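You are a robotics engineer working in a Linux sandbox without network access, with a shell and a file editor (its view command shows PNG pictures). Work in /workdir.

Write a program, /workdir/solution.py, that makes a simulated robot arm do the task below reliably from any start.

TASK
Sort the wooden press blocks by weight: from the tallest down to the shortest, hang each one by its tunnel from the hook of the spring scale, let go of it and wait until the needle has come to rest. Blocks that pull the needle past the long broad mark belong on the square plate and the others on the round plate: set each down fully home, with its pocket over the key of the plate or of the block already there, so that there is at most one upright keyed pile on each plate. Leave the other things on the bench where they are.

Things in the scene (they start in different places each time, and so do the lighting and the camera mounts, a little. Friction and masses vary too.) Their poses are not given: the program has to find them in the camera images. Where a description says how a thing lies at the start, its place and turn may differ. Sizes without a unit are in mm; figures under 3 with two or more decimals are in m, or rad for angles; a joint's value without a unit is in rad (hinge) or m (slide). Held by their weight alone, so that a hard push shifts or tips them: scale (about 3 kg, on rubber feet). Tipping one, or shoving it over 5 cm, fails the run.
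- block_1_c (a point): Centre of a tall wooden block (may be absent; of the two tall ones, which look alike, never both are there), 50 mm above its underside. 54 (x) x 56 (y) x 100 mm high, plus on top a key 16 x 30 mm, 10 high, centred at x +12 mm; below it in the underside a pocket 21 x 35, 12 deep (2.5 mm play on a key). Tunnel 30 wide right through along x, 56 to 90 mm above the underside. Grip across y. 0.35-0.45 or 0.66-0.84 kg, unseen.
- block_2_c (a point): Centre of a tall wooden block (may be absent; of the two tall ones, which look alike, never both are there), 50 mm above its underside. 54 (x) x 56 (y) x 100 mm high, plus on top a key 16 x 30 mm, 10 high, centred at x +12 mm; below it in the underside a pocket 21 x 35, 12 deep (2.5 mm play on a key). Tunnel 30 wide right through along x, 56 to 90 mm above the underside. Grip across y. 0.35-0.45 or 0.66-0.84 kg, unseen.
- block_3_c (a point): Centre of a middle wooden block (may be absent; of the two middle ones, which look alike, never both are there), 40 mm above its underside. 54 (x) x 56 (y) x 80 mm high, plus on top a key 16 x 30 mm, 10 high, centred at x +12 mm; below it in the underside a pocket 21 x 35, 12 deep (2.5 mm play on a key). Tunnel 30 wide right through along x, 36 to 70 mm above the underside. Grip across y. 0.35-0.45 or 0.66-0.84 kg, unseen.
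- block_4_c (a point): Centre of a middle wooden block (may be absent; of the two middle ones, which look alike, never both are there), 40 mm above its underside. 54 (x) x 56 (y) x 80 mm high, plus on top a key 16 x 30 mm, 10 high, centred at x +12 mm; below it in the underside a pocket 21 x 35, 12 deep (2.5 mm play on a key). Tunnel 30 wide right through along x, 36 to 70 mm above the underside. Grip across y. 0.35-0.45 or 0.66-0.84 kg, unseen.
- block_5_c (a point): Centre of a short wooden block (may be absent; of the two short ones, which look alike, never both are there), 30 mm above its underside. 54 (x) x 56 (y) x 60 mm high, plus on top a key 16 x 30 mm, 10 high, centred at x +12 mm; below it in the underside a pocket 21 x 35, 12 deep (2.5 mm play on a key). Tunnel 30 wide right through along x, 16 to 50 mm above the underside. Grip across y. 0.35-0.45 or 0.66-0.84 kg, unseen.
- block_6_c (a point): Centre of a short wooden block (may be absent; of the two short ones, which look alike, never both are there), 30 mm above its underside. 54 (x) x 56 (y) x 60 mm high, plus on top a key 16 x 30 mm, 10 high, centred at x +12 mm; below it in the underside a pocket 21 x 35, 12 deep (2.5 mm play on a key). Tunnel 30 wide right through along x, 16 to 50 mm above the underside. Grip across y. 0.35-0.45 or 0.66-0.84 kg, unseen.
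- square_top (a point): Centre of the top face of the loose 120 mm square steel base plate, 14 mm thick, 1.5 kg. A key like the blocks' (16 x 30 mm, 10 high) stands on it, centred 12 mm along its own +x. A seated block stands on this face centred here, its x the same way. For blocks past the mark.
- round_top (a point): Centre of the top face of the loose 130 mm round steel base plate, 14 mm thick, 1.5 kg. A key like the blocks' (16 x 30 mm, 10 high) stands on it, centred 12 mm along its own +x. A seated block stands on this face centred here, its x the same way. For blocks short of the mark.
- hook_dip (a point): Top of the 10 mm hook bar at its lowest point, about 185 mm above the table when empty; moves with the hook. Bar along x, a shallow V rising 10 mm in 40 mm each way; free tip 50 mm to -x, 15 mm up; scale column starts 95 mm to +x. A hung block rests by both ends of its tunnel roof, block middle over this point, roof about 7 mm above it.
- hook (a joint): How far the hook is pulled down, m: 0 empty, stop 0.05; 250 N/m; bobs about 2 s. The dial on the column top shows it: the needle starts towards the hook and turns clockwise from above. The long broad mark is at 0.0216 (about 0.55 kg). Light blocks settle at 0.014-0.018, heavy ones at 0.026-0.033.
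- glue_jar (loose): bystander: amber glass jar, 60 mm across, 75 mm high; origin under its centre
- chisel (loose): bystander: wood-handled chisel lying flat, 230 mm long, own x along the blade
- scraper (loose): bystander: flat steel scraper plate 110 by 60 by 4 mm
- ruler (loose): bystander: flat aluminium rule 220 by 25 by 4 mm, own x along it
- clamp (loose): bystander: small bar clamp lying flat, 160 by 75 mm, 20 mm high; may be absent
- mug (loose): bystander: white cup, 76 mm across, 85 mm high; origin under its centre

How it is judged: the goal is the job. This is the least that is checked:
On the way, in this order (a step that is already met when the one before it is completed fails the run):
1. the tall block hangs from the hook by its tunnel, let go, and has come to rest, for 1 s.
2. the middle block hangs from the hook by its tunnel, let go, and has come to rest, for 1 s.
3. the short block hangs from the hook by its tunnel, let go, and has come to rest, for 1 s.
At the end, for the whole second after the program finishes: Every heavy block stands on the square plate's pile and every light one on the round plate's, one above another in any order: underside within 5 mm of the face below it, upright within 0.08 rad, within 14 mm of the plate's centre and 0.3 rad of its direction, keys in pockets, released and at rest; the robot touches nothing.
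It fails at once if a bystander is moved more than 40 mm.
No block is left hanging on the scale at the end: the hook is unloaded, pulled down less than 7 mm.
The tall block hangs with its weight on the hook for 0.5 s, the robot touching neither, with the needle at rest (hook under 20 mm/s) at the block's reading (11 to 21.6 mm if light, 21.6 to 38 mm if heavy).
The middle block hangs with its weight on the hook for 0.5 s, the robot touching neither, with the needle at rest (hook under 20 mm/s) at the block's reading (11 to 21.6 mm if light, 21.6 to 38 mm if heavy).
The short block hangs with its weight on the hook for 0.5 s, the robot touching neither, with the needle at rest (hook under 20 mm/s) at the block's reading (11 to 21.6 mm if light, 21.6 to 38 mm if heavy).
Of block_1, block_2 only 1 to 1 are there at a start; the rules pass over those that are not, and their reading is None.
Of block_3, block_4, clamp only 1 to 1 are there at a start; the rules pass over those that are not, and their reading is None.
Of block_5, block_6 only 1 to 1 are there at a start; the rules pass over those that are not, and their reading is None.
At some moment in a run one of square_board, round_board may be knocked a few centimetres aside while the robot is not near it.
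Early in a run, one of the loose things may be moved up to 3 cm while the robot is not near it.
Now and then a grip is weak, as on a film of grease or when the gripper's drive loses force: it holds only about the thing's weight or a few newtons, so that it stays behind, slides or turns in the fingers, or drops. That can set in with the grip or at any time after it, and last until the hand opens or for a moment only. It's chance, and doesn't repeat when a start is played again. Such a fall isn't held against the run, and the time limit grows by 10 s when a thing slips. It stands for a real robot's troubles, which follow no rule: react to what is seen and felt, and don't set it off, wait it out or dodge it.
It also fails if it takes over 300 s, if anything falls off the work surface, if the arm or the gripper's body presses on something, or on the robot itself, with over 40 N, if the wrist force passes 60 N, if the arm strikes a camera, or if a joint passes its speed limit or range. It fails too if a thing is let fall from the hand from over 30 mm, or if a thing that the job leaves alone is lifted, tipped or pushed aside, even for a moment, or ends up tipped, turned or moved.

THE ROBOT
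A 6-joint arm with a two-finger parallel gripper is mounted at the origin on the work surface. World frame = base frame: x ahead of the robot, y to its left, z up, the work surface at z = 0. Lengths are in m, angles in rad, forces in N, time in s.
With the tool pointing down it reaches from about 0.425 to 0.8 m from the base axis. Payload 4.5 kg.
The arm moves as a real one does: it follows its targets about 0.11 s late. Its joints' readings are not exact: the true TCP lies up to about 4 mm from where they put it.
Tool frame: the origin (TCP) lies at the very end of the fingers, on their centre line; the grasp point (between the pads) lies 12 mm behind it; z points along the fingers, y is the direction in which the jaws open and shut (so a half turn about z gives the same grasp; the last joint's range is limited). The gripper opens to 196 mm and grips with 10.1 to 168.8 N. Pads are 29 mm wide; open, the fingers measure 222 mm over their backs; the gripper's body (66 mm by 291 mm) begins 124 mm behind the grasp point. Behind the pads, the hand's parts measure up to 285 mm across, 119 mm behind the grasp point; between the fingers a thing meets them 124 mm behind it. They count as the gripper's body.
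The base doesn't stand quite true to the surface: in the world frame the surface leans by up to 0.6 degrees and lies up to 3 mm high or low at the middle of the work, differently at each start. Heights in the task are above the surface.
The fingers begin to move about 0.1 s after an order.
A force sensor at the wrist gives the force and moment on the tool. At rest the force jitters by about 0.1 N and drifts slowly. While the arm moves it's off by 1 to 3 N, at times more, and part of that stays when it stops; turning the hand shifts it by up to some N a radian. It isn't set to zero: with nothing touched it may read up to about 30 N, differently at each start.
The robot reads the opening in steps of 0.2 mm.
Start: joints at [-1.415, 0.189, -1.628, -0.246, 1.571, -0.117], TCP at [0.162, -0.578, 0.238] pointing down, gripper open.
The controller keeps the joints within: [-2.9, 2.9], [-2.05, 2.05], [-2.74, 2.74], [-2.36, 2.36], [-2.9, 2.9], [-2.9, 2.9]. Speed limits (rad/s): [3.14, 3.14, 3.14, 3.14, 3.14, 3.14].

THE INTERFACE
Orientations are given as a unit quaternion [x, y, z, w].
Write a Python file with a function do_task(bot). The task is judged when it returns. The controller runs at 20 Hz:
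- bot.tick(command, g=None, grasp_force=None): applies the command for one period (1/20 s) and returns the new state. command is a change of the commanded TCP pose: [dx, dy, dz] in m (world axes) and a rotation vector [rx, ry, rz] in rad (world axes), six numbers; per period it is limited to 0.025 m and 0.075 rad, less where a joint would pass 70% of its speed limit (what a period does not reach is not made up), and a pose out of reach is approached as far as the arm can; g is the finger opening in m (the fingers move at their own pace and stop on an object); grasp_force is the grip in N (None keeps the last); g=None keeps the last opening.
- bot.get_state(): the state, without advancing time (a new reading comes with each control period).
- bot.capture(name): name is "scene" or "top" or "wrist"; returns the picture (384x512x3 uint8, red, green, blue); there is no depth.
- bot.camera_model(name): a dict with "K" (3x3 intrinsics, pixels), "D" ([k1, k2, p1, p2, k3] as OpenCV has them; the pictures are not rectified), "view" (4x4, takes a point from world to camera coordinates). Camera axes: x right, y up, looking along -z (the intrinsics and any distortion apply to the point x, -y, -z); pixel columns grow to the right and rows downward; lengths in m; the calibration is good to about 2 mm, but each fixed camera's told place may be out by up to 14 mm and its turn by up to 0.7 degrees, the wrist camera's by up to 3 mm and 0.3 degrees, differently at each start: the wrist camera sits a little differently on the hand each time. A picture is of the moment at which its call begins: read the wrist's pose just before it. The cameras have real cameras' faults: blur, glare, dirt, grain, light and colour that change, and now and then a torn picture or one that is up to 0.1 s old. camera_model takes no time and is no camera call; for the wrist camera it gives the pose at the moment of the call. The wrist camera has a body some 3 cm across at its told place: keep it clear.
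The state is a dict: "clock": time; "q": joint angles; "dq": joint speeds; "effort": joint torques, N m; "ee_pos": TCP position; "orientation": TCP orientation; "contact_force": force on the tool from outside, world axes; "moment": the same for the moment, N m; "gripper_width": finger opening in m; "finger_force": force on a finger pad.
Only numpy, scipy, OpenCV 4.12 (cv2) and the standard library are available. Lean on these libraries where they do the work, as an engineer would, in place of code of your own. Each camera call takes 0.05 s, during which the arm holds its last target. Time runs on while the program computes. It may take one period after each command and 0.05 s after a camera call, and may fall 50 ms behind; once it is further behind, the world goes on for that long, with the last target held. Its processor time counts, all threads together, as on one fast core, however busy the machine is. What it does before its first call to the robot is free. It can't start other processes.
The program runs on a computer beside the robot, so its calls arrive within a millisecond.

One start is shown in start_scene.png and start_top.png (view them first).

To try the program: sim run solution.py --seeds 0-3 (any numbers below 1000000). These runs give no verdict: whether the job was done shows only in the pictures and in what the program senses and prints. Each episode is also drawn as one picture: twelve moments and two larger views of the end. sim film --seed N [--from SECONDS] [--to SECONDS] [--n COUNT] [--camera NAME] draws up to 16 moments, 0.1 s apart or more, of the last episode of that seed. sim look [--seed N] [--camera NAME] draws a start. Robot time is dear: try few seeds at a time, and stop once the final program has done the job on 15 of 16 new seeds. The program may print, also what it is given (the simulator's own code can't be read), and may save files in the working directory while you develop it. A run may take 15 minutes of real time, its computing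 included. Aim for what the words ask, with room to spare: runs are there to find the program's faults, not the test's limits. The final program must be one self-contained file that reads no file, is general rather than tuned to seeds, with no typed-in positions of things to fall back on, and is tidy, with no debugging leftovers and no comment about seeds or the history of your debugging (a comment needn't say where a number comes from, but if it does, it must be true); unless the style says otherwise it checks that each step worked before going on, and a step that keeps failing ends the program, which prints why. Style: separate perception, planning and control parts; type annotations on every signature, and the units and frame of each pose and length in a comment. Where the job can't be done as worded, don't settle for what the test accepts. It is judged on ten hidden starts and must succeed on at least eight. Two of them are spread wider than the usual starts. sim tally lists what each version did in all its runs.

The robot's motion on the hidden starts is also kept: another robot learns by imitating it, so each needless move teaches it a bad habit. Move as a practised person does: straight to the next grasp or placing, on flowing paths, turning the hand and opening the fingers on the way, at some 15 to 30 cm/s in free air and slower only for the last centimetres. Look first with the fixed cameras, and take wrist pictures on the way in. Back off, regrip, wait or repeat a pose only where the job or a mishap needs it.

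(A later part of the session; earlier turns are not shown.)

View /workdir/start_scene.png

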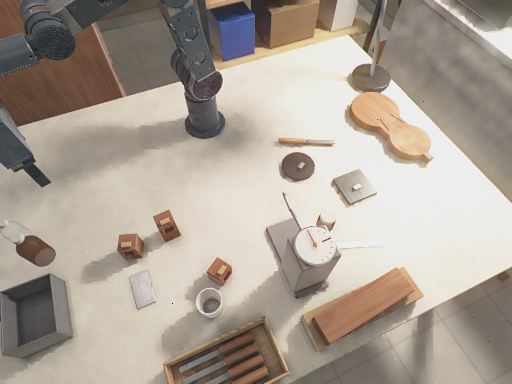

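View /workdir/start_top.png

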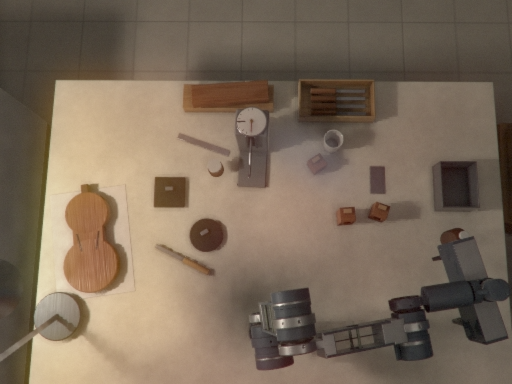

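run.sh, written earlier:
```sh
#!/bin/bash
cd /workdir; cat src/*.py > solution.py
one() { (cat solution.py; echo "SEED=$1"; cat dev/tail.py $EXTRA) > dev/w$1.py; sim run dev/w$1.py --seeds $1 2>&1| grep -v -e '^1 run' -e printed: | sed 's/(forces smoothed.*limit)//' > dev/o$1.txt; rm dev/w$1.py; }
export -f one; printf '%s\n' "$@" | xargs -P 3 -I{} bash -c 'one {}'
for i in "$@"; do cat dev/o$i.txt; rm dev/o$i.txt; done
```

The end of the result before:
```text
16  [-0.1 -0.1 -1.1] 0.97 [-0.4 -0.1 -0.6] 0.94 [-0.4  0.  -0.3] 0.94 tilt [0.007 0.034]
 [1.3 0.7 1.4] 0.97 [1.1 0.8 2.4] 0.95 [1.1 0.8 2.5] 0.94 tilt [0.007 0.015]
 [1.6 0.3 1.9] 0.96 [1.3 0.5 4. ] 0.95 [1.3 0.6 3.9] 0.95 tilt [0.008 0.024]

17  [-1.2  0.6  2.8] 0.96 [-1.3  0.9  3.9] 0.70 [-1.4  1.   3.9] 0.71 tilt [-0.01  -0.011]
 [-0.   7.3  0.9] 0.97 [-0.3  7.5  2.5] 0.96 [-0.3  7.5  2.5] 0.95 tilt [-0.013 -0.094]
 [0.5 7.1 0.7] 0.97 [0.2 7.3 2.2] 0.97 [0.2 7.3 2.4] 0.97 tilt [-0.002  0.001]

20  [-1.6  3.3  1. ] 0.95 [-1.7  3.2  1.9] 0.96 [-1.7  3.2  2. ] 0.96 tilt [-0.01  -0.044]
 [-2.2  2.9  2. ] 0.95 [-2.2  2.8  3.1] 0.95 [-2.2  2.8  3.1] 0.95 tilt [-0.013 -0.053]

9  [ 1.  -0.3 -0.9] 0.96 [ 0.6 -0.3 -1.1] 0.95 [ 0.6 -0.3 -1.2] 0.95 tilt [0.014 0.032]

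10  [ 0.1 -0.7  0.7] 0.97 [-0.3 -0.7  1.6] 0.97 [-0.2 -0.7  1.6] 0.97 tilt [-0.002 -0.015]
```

```bash
cd /workdir; sed -i 's/pre,goal,push:/pre,goal:/' dev/tail.py; sed -i "s/st=dict(st);st\['finger_force'\]=40.;return st/return st/; s/_tick(s,c,.0585,f)/_tick(s,c,.057,f)/" dev/x_drop.py; rm data/r_*; EXTRA=dev/x_drop.py dev/run.sh 9 10 15 17 20 21
```

```text
seed 9: ran (10.98 s, 1.53 s of it while the program computed)
  peaks : {'wrist_N': 10.38, 'joint_speed': 0.24}
    y", line 1615, in lower_onto_hook
        self.arm.follow(lambda: self.hand_path(self.to_hook(pull))[-1:], centre_on_dial, 0.15)
        ~~~~~~~~~~~~~~~^^^^^^^^^^^^^^^^^^^^^^^^^^^^^^^^^^^^^^^^^^^^^^^^^^^^^^^^^^^^^^^^^^^^^^^
      File "/workdir/dev/w9.py", line 1262, in follow
        look()
        ~~~~^^
      File "/workdir/dev/w9.py", line 1612, in centre_on_dial
        if dial.track(self.in_world(view, hand), self.arm.velocity, 0.012, boxes()):
           ~~~~~~~~~~^^^^^^^^^^^^^^^^^^^^^^^^^^^^^^^^^^^^^^^^^^^^^^^^^^^^^^^^^^^^^^
      File "/workdir/dev/w9.py", line 1829, in track
        r.ev.append(dict(shot=len(r.shots)-1,name=names[id(self.shape)],held=self.freedom is GRIPPED,cam=view.camera,vel=vel,pose=self.pose,guess=guess,m=tuple(new.match) if new else None,ok=self.confirmed,dt=time.process_time()-t,screens=tuple(a[-1])))
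                                                  ~~~~~^^^^^^^^^^^^^^^^
    KeyError: 139863792224112
seed 9 drawn, picture: /workdir/pics/film_61_9.png
seed 10: ran (9.47 s, 1.37 s of it while the program computed)
  peaks : {'wrist_N': 6.21, 'joint_speed': 0.32}
     line 1615, in lower_onto_hook
        self.arm.follow(lambda: self.hand_path(self.to_hook(pull))[-1:], centre_on_dial, 0.15)
        ~~~~~~~~~~~~~~~^^^^^^^^^^^^^^^^^^^^^^^^^^^^^^^^^^^^^^^^^^^^^^^^^^^^^^^^^^^^^^^^^^^^^^^
      File "/workdir/dev/w10.py", line 1262, in follow
        look()
        ~~~~^^
      File "/workdir/dev/w10.py", line 1612, in centre_on_dial
        if dial.track(self.in_world(view, hand), self.arm.velocity, 0.012, boxes()):
           ~~~~~~~~~~^^^^^^^^^^^^^^^^^^^^^^^^^^^^^^^^^^^^^^^^^^^^^^^^^^^^^^^^^^^^^^
      File "/workdir/dev/w10.py", line 1829, in track
        r.ev.append(dict(shot=len(r.shots)-1,name=names[id(self.shape)],held=self.freedom is GRIPPED,cam=view.camera,vel=vel,pose=self.pose,guess=guess,m=tuple(new.match) if new else None,ok=self.confirmed,dt=time.process_time()-t,screens=tuple(a[-1])))
                                                  ~~~~~^^^^^^^^^^^^^^^^
    KeyError: 140321667516752
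seed 10 drawn, picture: /workdir/pics/film_59_10.png
seed 15: ran (30.04 s, 5.14 s of it while the program computed)
  peaks : {'wrist_N': 10.32, 'joint_speed': 0.46}
      DROP at 6.2 1
    6.5 s, tall block: the grip gave way.
    6.9 s, tall block: the block slipped out of the fingers.
      found 8.6 False [ 424.91 -163.03   25.03] [ 0.01 -1.    0.03]
      grip 8.6 [ 0.    0.77 -0.64] [ 0.   -0.81 20.29] 0.054 0.082
      stopped to confirm 12.4 False
    12.8 s, tall block: the block is not where it was seen.
      found 16.1 False [ 425.18 -163.19   25.82] [ 0.01 -1.    0.01]
      grip 16.1 [ 0.    0.77 -0.64] [ 0.   -0.81 20.29] 0.054 0.082
      stopped to confirm 19.5 False
    20.0 s, tall block: the block is not where it was seen.
      found 23.2 False [ 424.98 -162.56   27.15] [ 0.03 -1.    0.01]
      grip 23.2 [ 0.    0.77 -0.64] [ 0.   -0.81 20.29] 0.054 0.082
      stopped to confirm 27.4 False
    27.8 s, tall block: the block is not where it was seen.
    Stopped: there is no clear way for the hand.
seed 15 drawn, picture: /workdir/pics/film_60_15.png
seed 17: ran (10.72 s, 1.23 s of it while the program computed)
  peaks : {'wrist_N': 7.05, 'joint_speed': 0.38}
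      grip 1.7 [-0.17  0.   -0.98] [-2.08  0.   66.18] 0.056 0.084
     line 1615, in lower_onto_hook
        self.arm.follow(lambda: self.hand_path(self.to_hook(pull))[-1:], centre_on_dial, 0.15)
        ~~~~~~~~~~~~~~~^^^^^^^^^^^^^^^^^^^^^^^^^^^^^^^^^^^^^^^^^^^^^^^^^^^^^^^^^^^^^^^^^^^^^^^
      File "/workdir/dev/w17.py", line 1262, in follow
        look()
        ~~~~^^
      File "/workdir/dev/w17.py", line 1612, in centre_on_dial
        if dial.track(self.in_world(view, hand), self.arm.velocity, 0.012, boxes()):
           ~~~~~~~~~~^^^^^^^^^^^^^^^^^^^^^^^^^^^^^^^^^^^^^^^^^^^^^^^^^^^^^^^^^^^^^^
      File "/workdir/dev/w17.py", line 1829, in track
        r.ev.append(dict(shot=len(r.shots)-1,name=names[id(self.shape)],held=self.freedom is GRIPPED,cam=view.camera,vel=vel,pose=self.pose,guess=guess,m=tuple(new.match) if new else None,ok=self.confirmed,dt=time.process_time()-t,screens=tuple(a[-1])))
                                                  ~~~~~^^^^^^^^^^^^^^^^
    KeyError: 140583394527408
seed 17 drawn, picture: /workdir/pics/film_62_17.png
seed 20: ran (9.72 s, 1.18 s of it while the program computed)
  peaks : {'wrist_N': 8.99, 'joint_speed': 0.39}
     line 1615, in lower_onto_hook
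        self.arm.follow(lambda: self.hand_path(self.to_hook(pull))[-1:], centre_on_dial, 0.15)
        ~~~~~~~~~~~~~~~^^^^^^^^^^^^^^^^^^^^^^^^^^^^^^^^^^^^^^^^^^^^^^^^^^^^^^^^^^^^^^^^^^^^^^^
      File "/workdir/dev/w20.py", line 1262, in follow
        look()
        ~~~~^^
      File "/workdir/dev/w20.py", line 1612, in centre_on_dial
        if dial.track(self.in_world(view, hand), self.arm.velocity, 0.012, boxes()):
           ~~~~~~~~~~^^^^^^^^^^^^^^^^^^^^^^^^^^^^^^^^^^^^^^^^^^^^^^^^^^^^^^^^^^^^^^
      File "/workdir/dev/w20.py", line 1829, in track
        r.ev.append(dict(shot=len(r.shots)-1,name=names[id(self.shape)],held=self.freedom is GRIPPED,cam=view.camera,vel=vel,pose=self.pose,guess=guess,m=tuple(new.match) if new else None,ok=self.confirmed,dt=time.process_time()-t,screens=tuple(a[-1])))
                                                  ~~~~~^^^^^^^^^^^^^^^^
    KeyError: 140279368972336
seed 20 drawn, picture: /workdir/pics/film_63_20.png
seed 21: ran (13.54 s, 1.24 s of it while the program computed)
  peaks : {'wrist_N': 6.49, 'joint_speed': 0.31}
      DROP at 6.7 1
    5.4 s, tall block: the grip gave way.
      touch 5.9 False [-0.05 -0.29 -9.  ] F [-0.27 -0.64 -0.62]
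     line 1615, in lower_onto_hook
        self.arm.follow(lambda: self.hand_path(self.to_hook(pull))[-1:], centre_on_dial, 0.15)
        ~~~~~~~~~~~~~~~^^^^^^^^^^^^^^^^^^^^^^^^^^^^^^^^^^^^^^^^^^^^^^^^^^^^^^^^^^^^^^^^^^^^^^^
      File "/workdir/dev/w21.py", line 1262, in follow
        look()
        ~~~~^^
      File "/workdir/dev/w21.py", line 1612, in centre_on_dial
        if dial.track(self.in_world(view, hand), self.arm.velocity, 0.012, boxes()):
           ~~~~~~~~~~^^^^^^^^^^^^^^^^^^^^^^^^^^^^^^^^^^^^^^^^^^^^^^^^^^^^^^^^^^^^^^
      File "/workdir/dev/w21.py", line 1829, in track
        r.ev.append(dict(shot=len(r.shots)-1,name=names[id(self.shape)],held=self.freedom is GRIPPED,cam=view.camera,vel=vel,pose=self.pose,guess=guess,m=tuple(new.match) if new else None,ok=self.confirmed,dt=time.process_time()-t,screens=tuple(a[-1])))
                                                  ~~~~~^^^^^^^^^^^^^^^^
    KeyError: 139927693428912
    
      WEAK 5.4 5.9 11
seed 21 drawn, picture: /workdir/pics/film_64_21.png
```

```bash
cd /workdir; sed -i "s/'mug':MUG}/'mug':MUG,'dial':DIAL_FROM_NEAR}/" dev/tail.py dev/common.py; wc -l src/*; python3 dev/ev.py 15 8.5 13 | grep tall; python3 dev/tk.py 15 27.5 30 6
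```

View /workdir/pics/a.png

```text
  272 src/a_geometry.py
  206 src/b_match.py
  136 src/c_survey.py
  285 src/d_world.py
  242 src/e_plan.py
  179 src/f_control.py
  487 src/g_task.py
 1807 total
10.07 tall     v  1   424.1  -168.4   23.0 y-0.575 t -542 -839 s0.80 sd 0.9 0.8 4.0 =>   424.1  -168.4   23.0 y-0.575 0 11ms
10.38 tall     v 56   424.5  -168.3   23.1 y-0.574 t -543 -840 s0.79 sd 0.9 0.8 4.0 =>   424.3  -168.4   23.0 y-0.574 1 8ms
10.68 tall     v 42   425.1  -167.7   29.4 y 2.581 t -532 -847 s0.73 sd 0.8 0.6 3.0 =>   425.5  -166.8   26.2 y 2.600 1 8ms
10.97 tall     v 58   425.2  -168.3   29.0 y 2.584 t -529 -849 s0.65 sd 1.0 0.6 3.2 =>   417.8  -167.4   13.4 y 2.905 1 8ms
11.28 tall     v 69 MISS =>   417.8  -167.4   13.4 y 2.905 0 30ms
11.57 tall     v 86 MISS =>   417.8  -167.4   13.4 y 2.905 0 27ms
11.88 tall     v 85 MISS =>   417.8  -167.4   13.4 y 2.905 0 19ms
12.18 tall     v 86 MISS =>   417.8  -167.4   13.4 y 2.905 0 11ms
12.82 tall     v  4 MISS =>   417.8  -167.4   13.4 y 2.905 0 8ms
12.88 tall     v  4 MISS =>   417.8  -167.4   13.4 y 2.905 0 8ms
12.93 tall     v  4 MISS =>   417.8  -167.4   13.4 y 2.905 0 7ms
12.97 tall     v  4 MISS =>   417.8  -167.4   13.4 y 2.905 0 6ms
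27.73  446.8 -265.0  192.4 v 25 F  -1.4  -0.9  -0.9 w82.0 f0
28.68  446.5 -266.1  189.9 v 28 F  -0.7  -1.2   1.1 w82.0 f0
```

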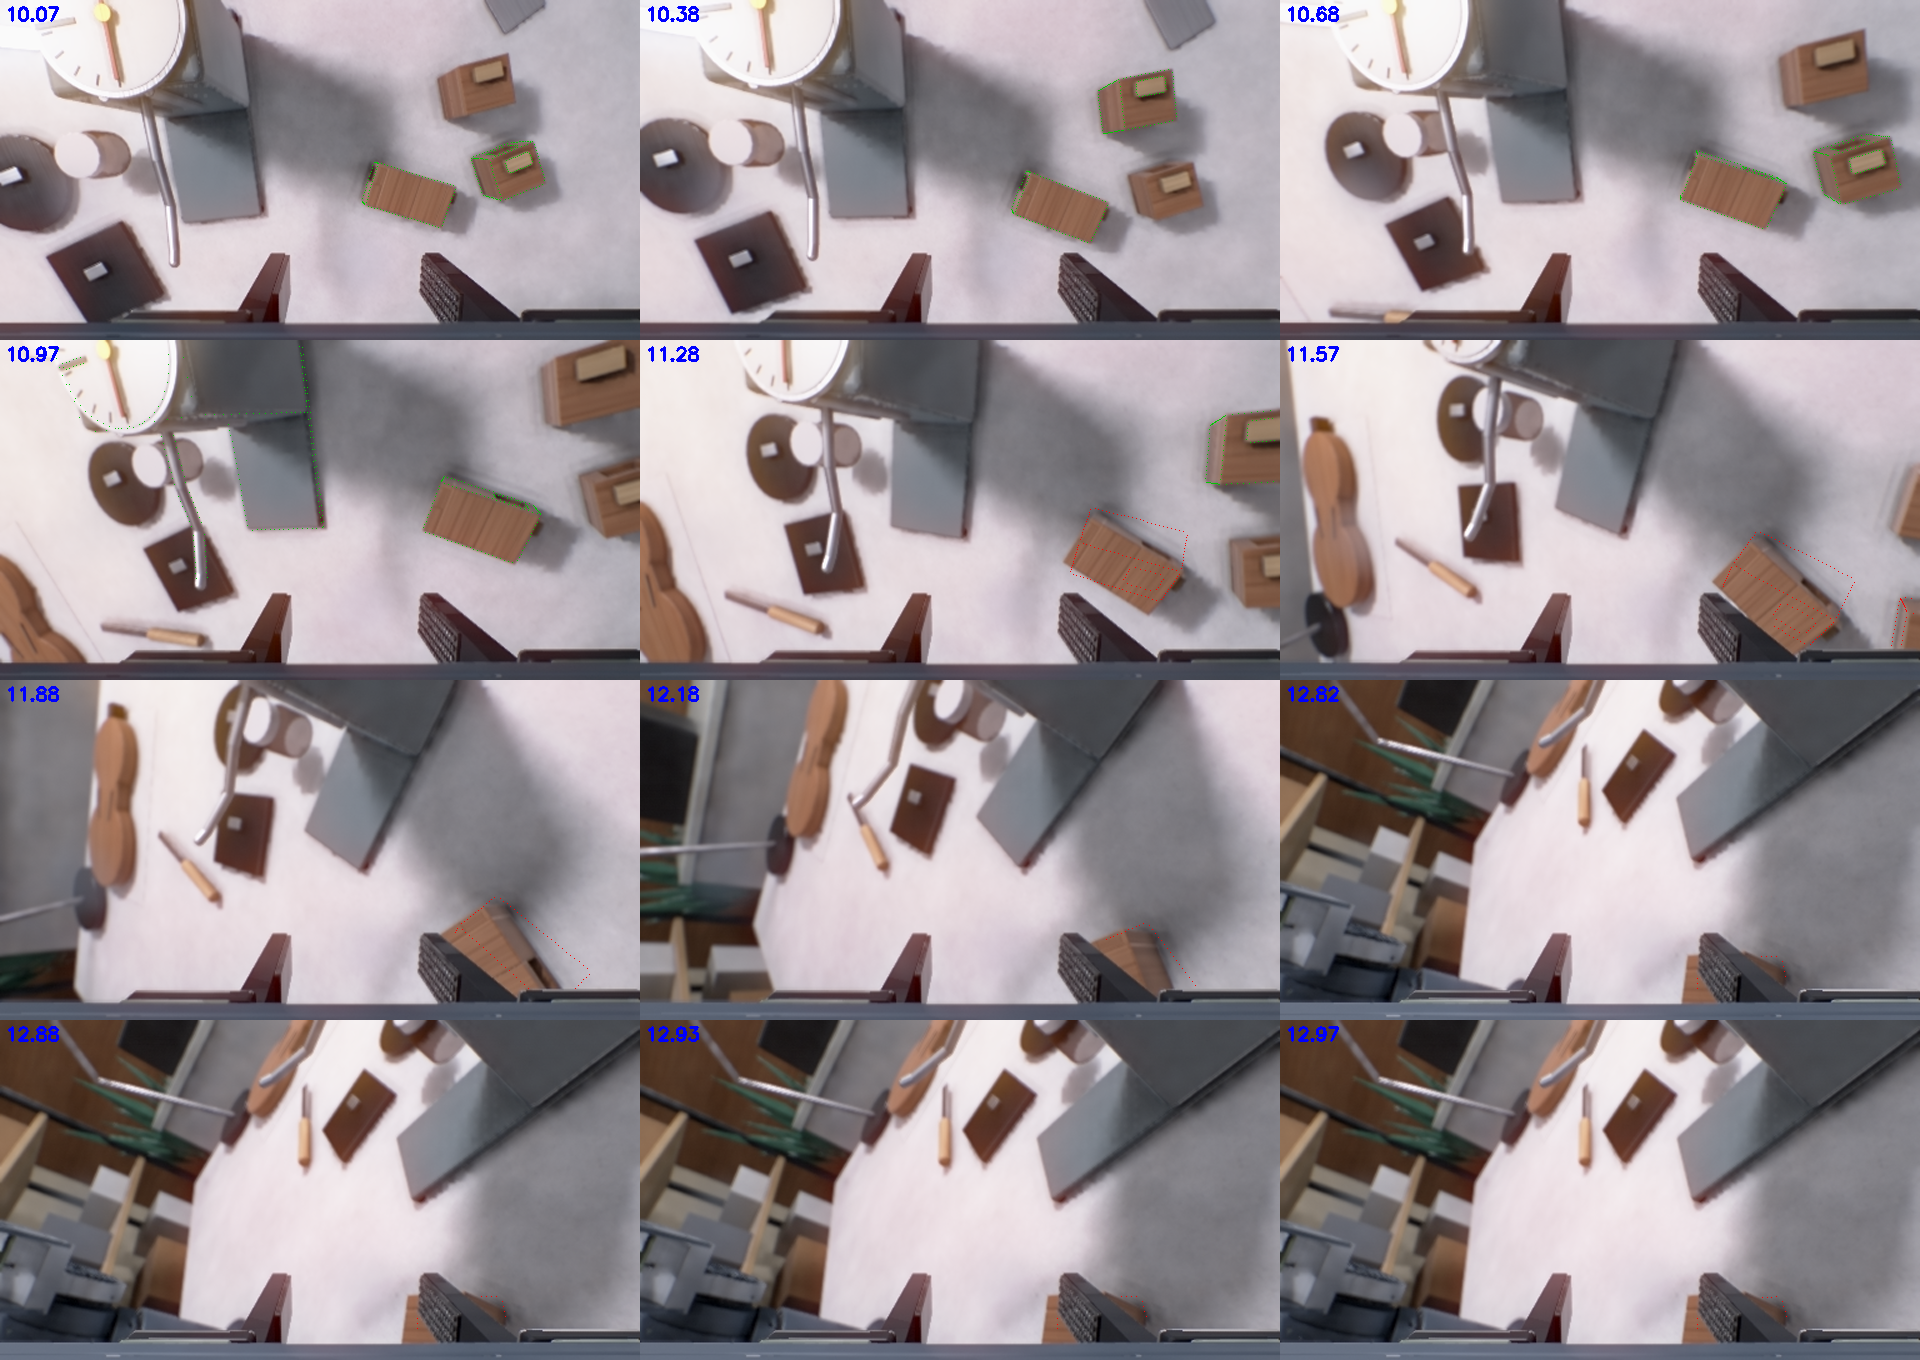

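```bash
cd /workdir; PYTHONPATH=dev python3 - <<'E'
from ed import sub
sub('src/d_world.py',('        if self.freedom is LOOSE:  # only','        return [self.pose if'),'',
'''    error = difference(first.match.pose, second.match.pose)[[0, 1, 2, 5]]
    return bool(error @ np.linalg.solve(covariance, error) < 12)''','''    error = difference(first.match.pose, second.match.pose)
    return bool(error[PLANAR] @ np.linalg.solve(covariance, error[PLANAR]) < 12 and np.abs(error[3:5]).max() < 0.2)''',
'second.match.covariance)[PLANAR]','second.match.covariance)[np.ix_(PLANAR, PLANAR)]','np.ix_([0, 1, 2, 5], [0, 1, 2, 5])  # the x, y, z and yaw part of a pose covariance','[0, 1, 2, 5]  # where x, y, z and yaw stand in a difference of poses',
'''    def add(self''','''    def tell_sides(self, view: View, screens: Boxes) -> None:
        """Settle which of a block's four sides is which, from its key and tunnel in a view (world frame)."""
        fits = [locate(view, self.shape, [self.pose @ make_pose(turn=angle * Z)], 0.008, self.freedom, screens)
                for angle in full_turn(4)]
        best = max(fits, key=lambda fit: fit.evidence)
        if best.evidence > fits[0].evidence + 3:
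            self.reset(best.pose, self.freedom)

    def add(self''')
sub('src/e_plan.py','def within_reach','def joint_room','''"""Which TCP poses (n x 4 x 4, world frame) the arm takes elbow up, clear of its limits and of the bench."""''','''"""How far (rad) the arm stays from its limits at each TCP pose (n x 4 x 4, world frame); negative if out of reach.

    The elbow must stay bent, lest it flip, and the wrist link must keep off the base and the bench.
    """''',('    return ((elbow > 0.35)','\n\ndef gaps'),'''    room = np.min([elbow - 0.27, 2.74 - elbow, 2.2 - np.abs(slope - shoulder - elbow), 2.9 - twist], 0)
    return np.where((out > 0.02) & (up > -0.11), np.min([room, 8 * (out - 0.02), 8 * (up + 0.11)], 0), -1.0)
''',('    if not within_reach(hands)','\n\ndef bench_route'),'''    room = joint_room(hands)
    if room.min() < 0:
        return np.full(len(hands), -1.0)
    moving = Boxes((hands[:, None] @ parts.poses).reshape(-1, 4, 4), np.tile(parts.halves, (len(hands), 1)))
    near_limit = np.where(room < 0.08, room / 0.08 * LEAST_GAP, np.inf)  # counts like a gap too small to plan for
    return np.minimum(gaps(moving, obstacles).reshape(len(hands), -1).min(1), near_limit)
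''')
sub('src/e_plan.py',('    room = np.min([elbow','\n\ndef gaps'),'''    return np.min([elbow - 0.27, 2.74 - elbow, 2.2 - np.abs(slope - shoulder - elbow), 2.9 - twist,
                   (out - 0.015) / WRIST_LINK, (up + 0.115) / WRIST_LINK], 0)
''')
sub('src/g_task.py','''        self.grip = self.plan_grip(target)
''','''        if self.block.freedom is LOOSE:
            self.block.tell_sides(self.in_world(*self.eyes.wrist()),
                                  joined([self.hand_solids(), self.bench.solids(self.block)]))
        self.grip = self.plan_grip(target)
''')
E
rm data/r_*; EXTRA=dev/x_drop.py dev/run.sh 9 10 15 17 20 21
```

```text
seed 9: ran (46.23 s, 3.83 s of it while the program computed)
  peaks : {'wrist_N': 11.55, 'joint_speed': 0.37}
      read 10.6+1.8 dz -1.3 tilt [11.05 41.52]
      DROP at 15.7 2
    15.9 s, tall block: the grip gave way.
    16.3 s, tall block: the block slipped out of the fingers.
      found 18.1 False [315.97 295.17  31.24] [0.03 1.   0.03]
      grip 18.1 [ 0.   -0.77 -0.64] [ 0.    0.81 42.29] 0.054 0.082
    23.0 s, tall block: the block slipped out of the fingers.
      found 25.8 False [320.4  307.5   28.11] [-0.01  1.    0.04]
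      grip 25.8 [ 0.   -0.77 -0.64] [ 0.    0.81 42.29] 0.054 0.082
      touch 36.1 True [ 0.54  0.17 15.09] F [-3.39  0.46  9.71]
      stopped to confirm 37.0 False
    37.5 s, tall block: the pile is not where it was seen.
      stopped to confirm 38.8 False
    39.2 s, tall block: the pile is not where it was seen.
      stopped to confirm 40.5 False
    41.0 s, tall block: the pile is not where it was seen.
      stopped to confirm 42.3 False
    42.7 s, tall block: the pile is not where it was seen.
      stopped to confirm 44.0 False
    44.5 s, tall block: the pile is not where it was seen.
    Stopped: 5 times with the tall block, the pile is not where it was seen.
      WEAK 22.9 23.0 2
seed 9 drawn, picture: /workdir/pics/film_66_9.png
seed 10: ran (41.4 s, 2.2 s of it while the program computed)
  peaks : {'wrist_N': 11.18, 'joint_speed': 0.37}
      stopped to confirm 6.7 True
      read 9.3+1.4 dz -1.3 tilt [ -0.89 -21.14]
      grip 10.7 [ 0.17  0.   -0.98] [ 2.08  0.   66.18] 0.056 0.084
      touch 16.0 True [ 0.56 -0.06  3.4 ] F [-2.45 -0.72 11.81]
    The tall block pulls the hook down 15.1 mm; seated on the round plate.
      DROP at 21.5 3
    21.8 s, short block: the grip gave way.
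    22.2 s, short block: the block slipped out of the fingers.
      found 24.0 False [ 432.08 -399.54   -0.91] [ 0.02 -0.02  1.  ]
      read 32.0+1.7 dz -2.0 tilt [  6.25 -26.68]
      touch 38.9 True [ 1.01  0.04 -3.17] F [-2.63  0.06 13.3 ]
    The short block pulls the hook down 15.1 mm; seated on the round plate.
seed 10 drawn, picture: /workdir/pics/film_65_10.png
seed 15: stopped at 33.15 s: the force at the wrist passed 60 N (33.15 s, 3.93 s of it while the program computed)
  peaks : {'wrist_N': 67.8, 'joint_speed': 0.49}
      DROP at 6.1 1
    6.3 s, tall block: the grip gave way.
    6.8 s, tall block: the block slipped out of the fingers.
      found 8.4 False [ 425.26 -162.91   25.42] [ 0.03 -1.    0.02]
      grip 8.4 [ 0.    0.77 -0.64] [ 0.   -0.81 20.29] 0.054 0.082
      read 20.3+4.4 dz -4.1 tilt [  3.03 -18.97]
    25.7 s, tall block: the hand bumped into something.
    27.7 s, tall block: the fingers did not close on the block.
      stopped to confirm 28.1 False
      found 29.6 False [402.16 105.33  22.67] [-0.07  0.99  0.14]
      grip 29.6 [ 0.64 -0.77  0.  ] [ 7.71 -9.19 55.  ] 0.11 0.138
      WEAK 27.7 27.7 2
seed 15 drawn, picture: /workdir/pics/film_67_15.png
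seed 17: ran (62.19 s, 1.44 s of it while the program computed)
  peaks : {'wrist_N': 8.76, 'joint_speed': 0.55}
      grip 1.8 [-0.17  0.   -0.98] [-2.08  0.   66.18] 0.056 0.084
      read 10.3+1.4 dz -1.7 tilt [-2.25 -2.34]
      touch 18.4 True [0.61 0.62 1.94] F [-0.93 -0.93  8.18]
    The tall block pulls the hook down 15.4 mm; seated on the round plate.
      DROP at 24.6 3
    23.7 s, middle block: the block slid in the fingers.
      touch 23.8 True [ 0.53 -0.11 -2.07] F [-0.19 -0.29  5.67]
    26.7 s, middle block: the grip gave way.
      touch 27.1 False [-0.1   0.07 -9.08] F [ 1.72 -1.08 -2.39]
      read 33.9+1.4 dz -2.7 tilt [ -8.31 -11.91]
      touch 41.7 True [ 0.69  0.79 -0.97] F [-2.62 -1.14  9.63]
    The middle block pulls the hook down 14.3 mm; seated on the round plate.
      read 51.5+1.7 dz -1.9 tilt [ -0.62 -26.08]
      touch 59.6 True [ 0.25  0.47 -0.41] F [ 0.02 -0.08  7.46]
    The short block pulls the hook down 16.3 mm; seated on the round plate.
      WEAK 26.7 27.1 9
seed 17 drawn, picture: /workdir/pics/film_68_17.png
seed 20: ran (91.62 s, 2.42 s of it while the program computed)
  peaks : {'wrist_N': 19.88, 'joint_speed': 0.5}
      read 9.4+2.0 dz -2.2 tilt [ 0.81 25.51]
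      touch 17.0 True [ 0.37  0.01 -0.02] F [-6.1  -0.63 11.96]
    The tall block pulls the hook down 27.4 mm; seated on the square plate.
      read 26.2+1.4 dz -3.3 tilt [-1.67 14.36]
      DROP at 30.9 4
    31.1 s, middle block: the grip gave way.
    31.5 s, middle block: the block slipped out of the fingers.
      found 33.4 False [404.15 151.72  30.44] [ 0.02  1.   -0.04]
      grip 33.4 [ 0.   -0.64 -0.77] [ 0.    2.29 30.81] 0.054 0.082
      touch 44.2 True [ 0.69  0.52 12.18] F [-2.31 -0.78 16.59]
      touch 45.7 True [ 0.23 -0.47 13.92] F [-3.97  1.54 17.03]
      touch 47.2 True [ 0.6  -0.04 14.73] F [-4.33 -1.77 17.6 ]
      touch 48.6 True [ 0.25 -0.29 15.17] F [-6.43 -2.42 16.1 ]
      touch 50.1 True [ 0.4   0.19 15.63] F [-3.32  0.64 15.04]
      touch 51.6 True [ 0.89 -0.08 16.09] F [-3.23 -1.16 14.39]
    51.6 s, middle block: the pocket did not go over the key.
      touch 53.9 True [ 0.26  0.25 15.58] F [-3.63 -2.24 17.29]
      touch 55.4 True [ 0.53 -0.3  15.76] F [-2.5  -1.14 16.02]
      touch 56.8 True [-0.04 -0.39 15.98] F [-1.78  1.55  7.47]
      touch 58.2 True [ 0.62 -0.26 15.79] F [-2.89 -2.13 12.13]
      touch 59.7 True [ 0.02 -0.18 16.01] F [-4.79 -1.42 17.13]
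      touch 61.1 True [ 0.75 -0.12 15.89] F [-2.55 -1.98 14.68]
    61.2 s, middle block: the pocket did not go over the key.
      touch 63.5 True [ 0.25  0.17 15.59] F [-3.76 -1.44 17.4 ]
      touch 64.9 True [ 0.34 -0.28 15.71] F [-4.81 -0.72 18.4 ]
      touch 66.3 True [-0.26 -0.45 15.95] F [-1.54  0.62  8.9 ]
      touch 67.8 True [ 0.42 -0.41 15.69] F [-1.99 -1.6  18.94]
      touch 69.3 True [ 0.31 -0.25 15.74] F [-4.86 -1.   21.41]
      touch 70.7 True [ 0.33 -0.48 15.76] F [-2.99 -1.41 21.19]
    70.8 s, middle block: the pocket did not go over the key.
      touch 73.3 True [ 0.68  0.34 14.61] F [-3.9  -1.89 19.44]
      touch 74.8 True [ 0.25 -0.28 15.67] F [-2.57 -0.95 17.81]
      touch 76.2 True [ 0.4  -0.47 15.59] F [-4.48 -0.98 16.81]
      touch 77.7 True [ 0.14 -0.23 15.51] F [-3.68 -2.99 20.96]
      touch 79.1 True [-0.2  -0.4  15.95] F [-3.21 -2.7  14.99]
      touch 80.5 True [-0.16 -0.52 16.1 ] F [-3.57 -2.08 15.21]
    80.6 s, middle block: the pocket did not go over the key.
      touch 82.9 True [ 0.73  0.2  14.72] F [-3.01 -2.34 21.89]
      touch 84.3 True [ 0.36 -0.39 15.7 ] F [-1.56 -0.86 17.22]
      touch 85.8 True [ 0.55 -0.45 15.86] F [-3.87 -0.67 18.62]
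      touch 87.2 True [ 0.5  -0.36 15.87] F [-4.68 -1.76 19.57]
      touch 88.7 True [ 0.45 -0.38 15.73] F [-5.85 -1.61 19.72]
      touch 90.1 True [ 0.18 -0.59 16.35] F [-3.18 -0.61 14.7 ]
    90.2 s, middle block: the pocket did not go over the key.
    Stopped: 5 times with the middle block, the pocket did not go over the key.
seed 20 drawn, picture: /workdir/pics/film_69_20.png
seed 21: ran (36.27 s, 2.47 s of it while the program computed)
  peaks : {'wrist_N': 57.4, 'joint_speed': 0.53}
      DROP at 6.7 1
    6.9 s, tall block: the block slid in the fingers.
    7.0 s, tall block: the grip gave way.
    7.5 s, tall block: the block slipped out of the fingers.
      found 9.2 False [451.5    7.58  31.59] [-0.06 -1.   -0.04]
      grip 9.2 [ 0.    0.77 -0.64] [ 0.   -0.81 20.29] 0.054 0.082
      read 21.1+3.9 dz -1.5 tilt [-18.38 -70.4 ]
    26.3 s, tall block: the hand bumped into something.
    27.0 s, tall block: the hand bumped into something.
    29.6 s, tall block: the fingers did not close on the block.
      stopped to confirm 29.9 False
      found 30.2 True [588.46  95.31  56.42] [0. 0. 1.]
    30.8 s, tall block: the hand bumped into something.
    32.9 s, tall block: the hand bumped into something.
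    35.0 s, tall block: the hand bumped into something.
    Stopped: 5 times with the tall block, the hand bumped into something.
      WEAK 29.5 29.6 2
seed 21 drawn, picture: /workdir/pics/film_70_21.png
```

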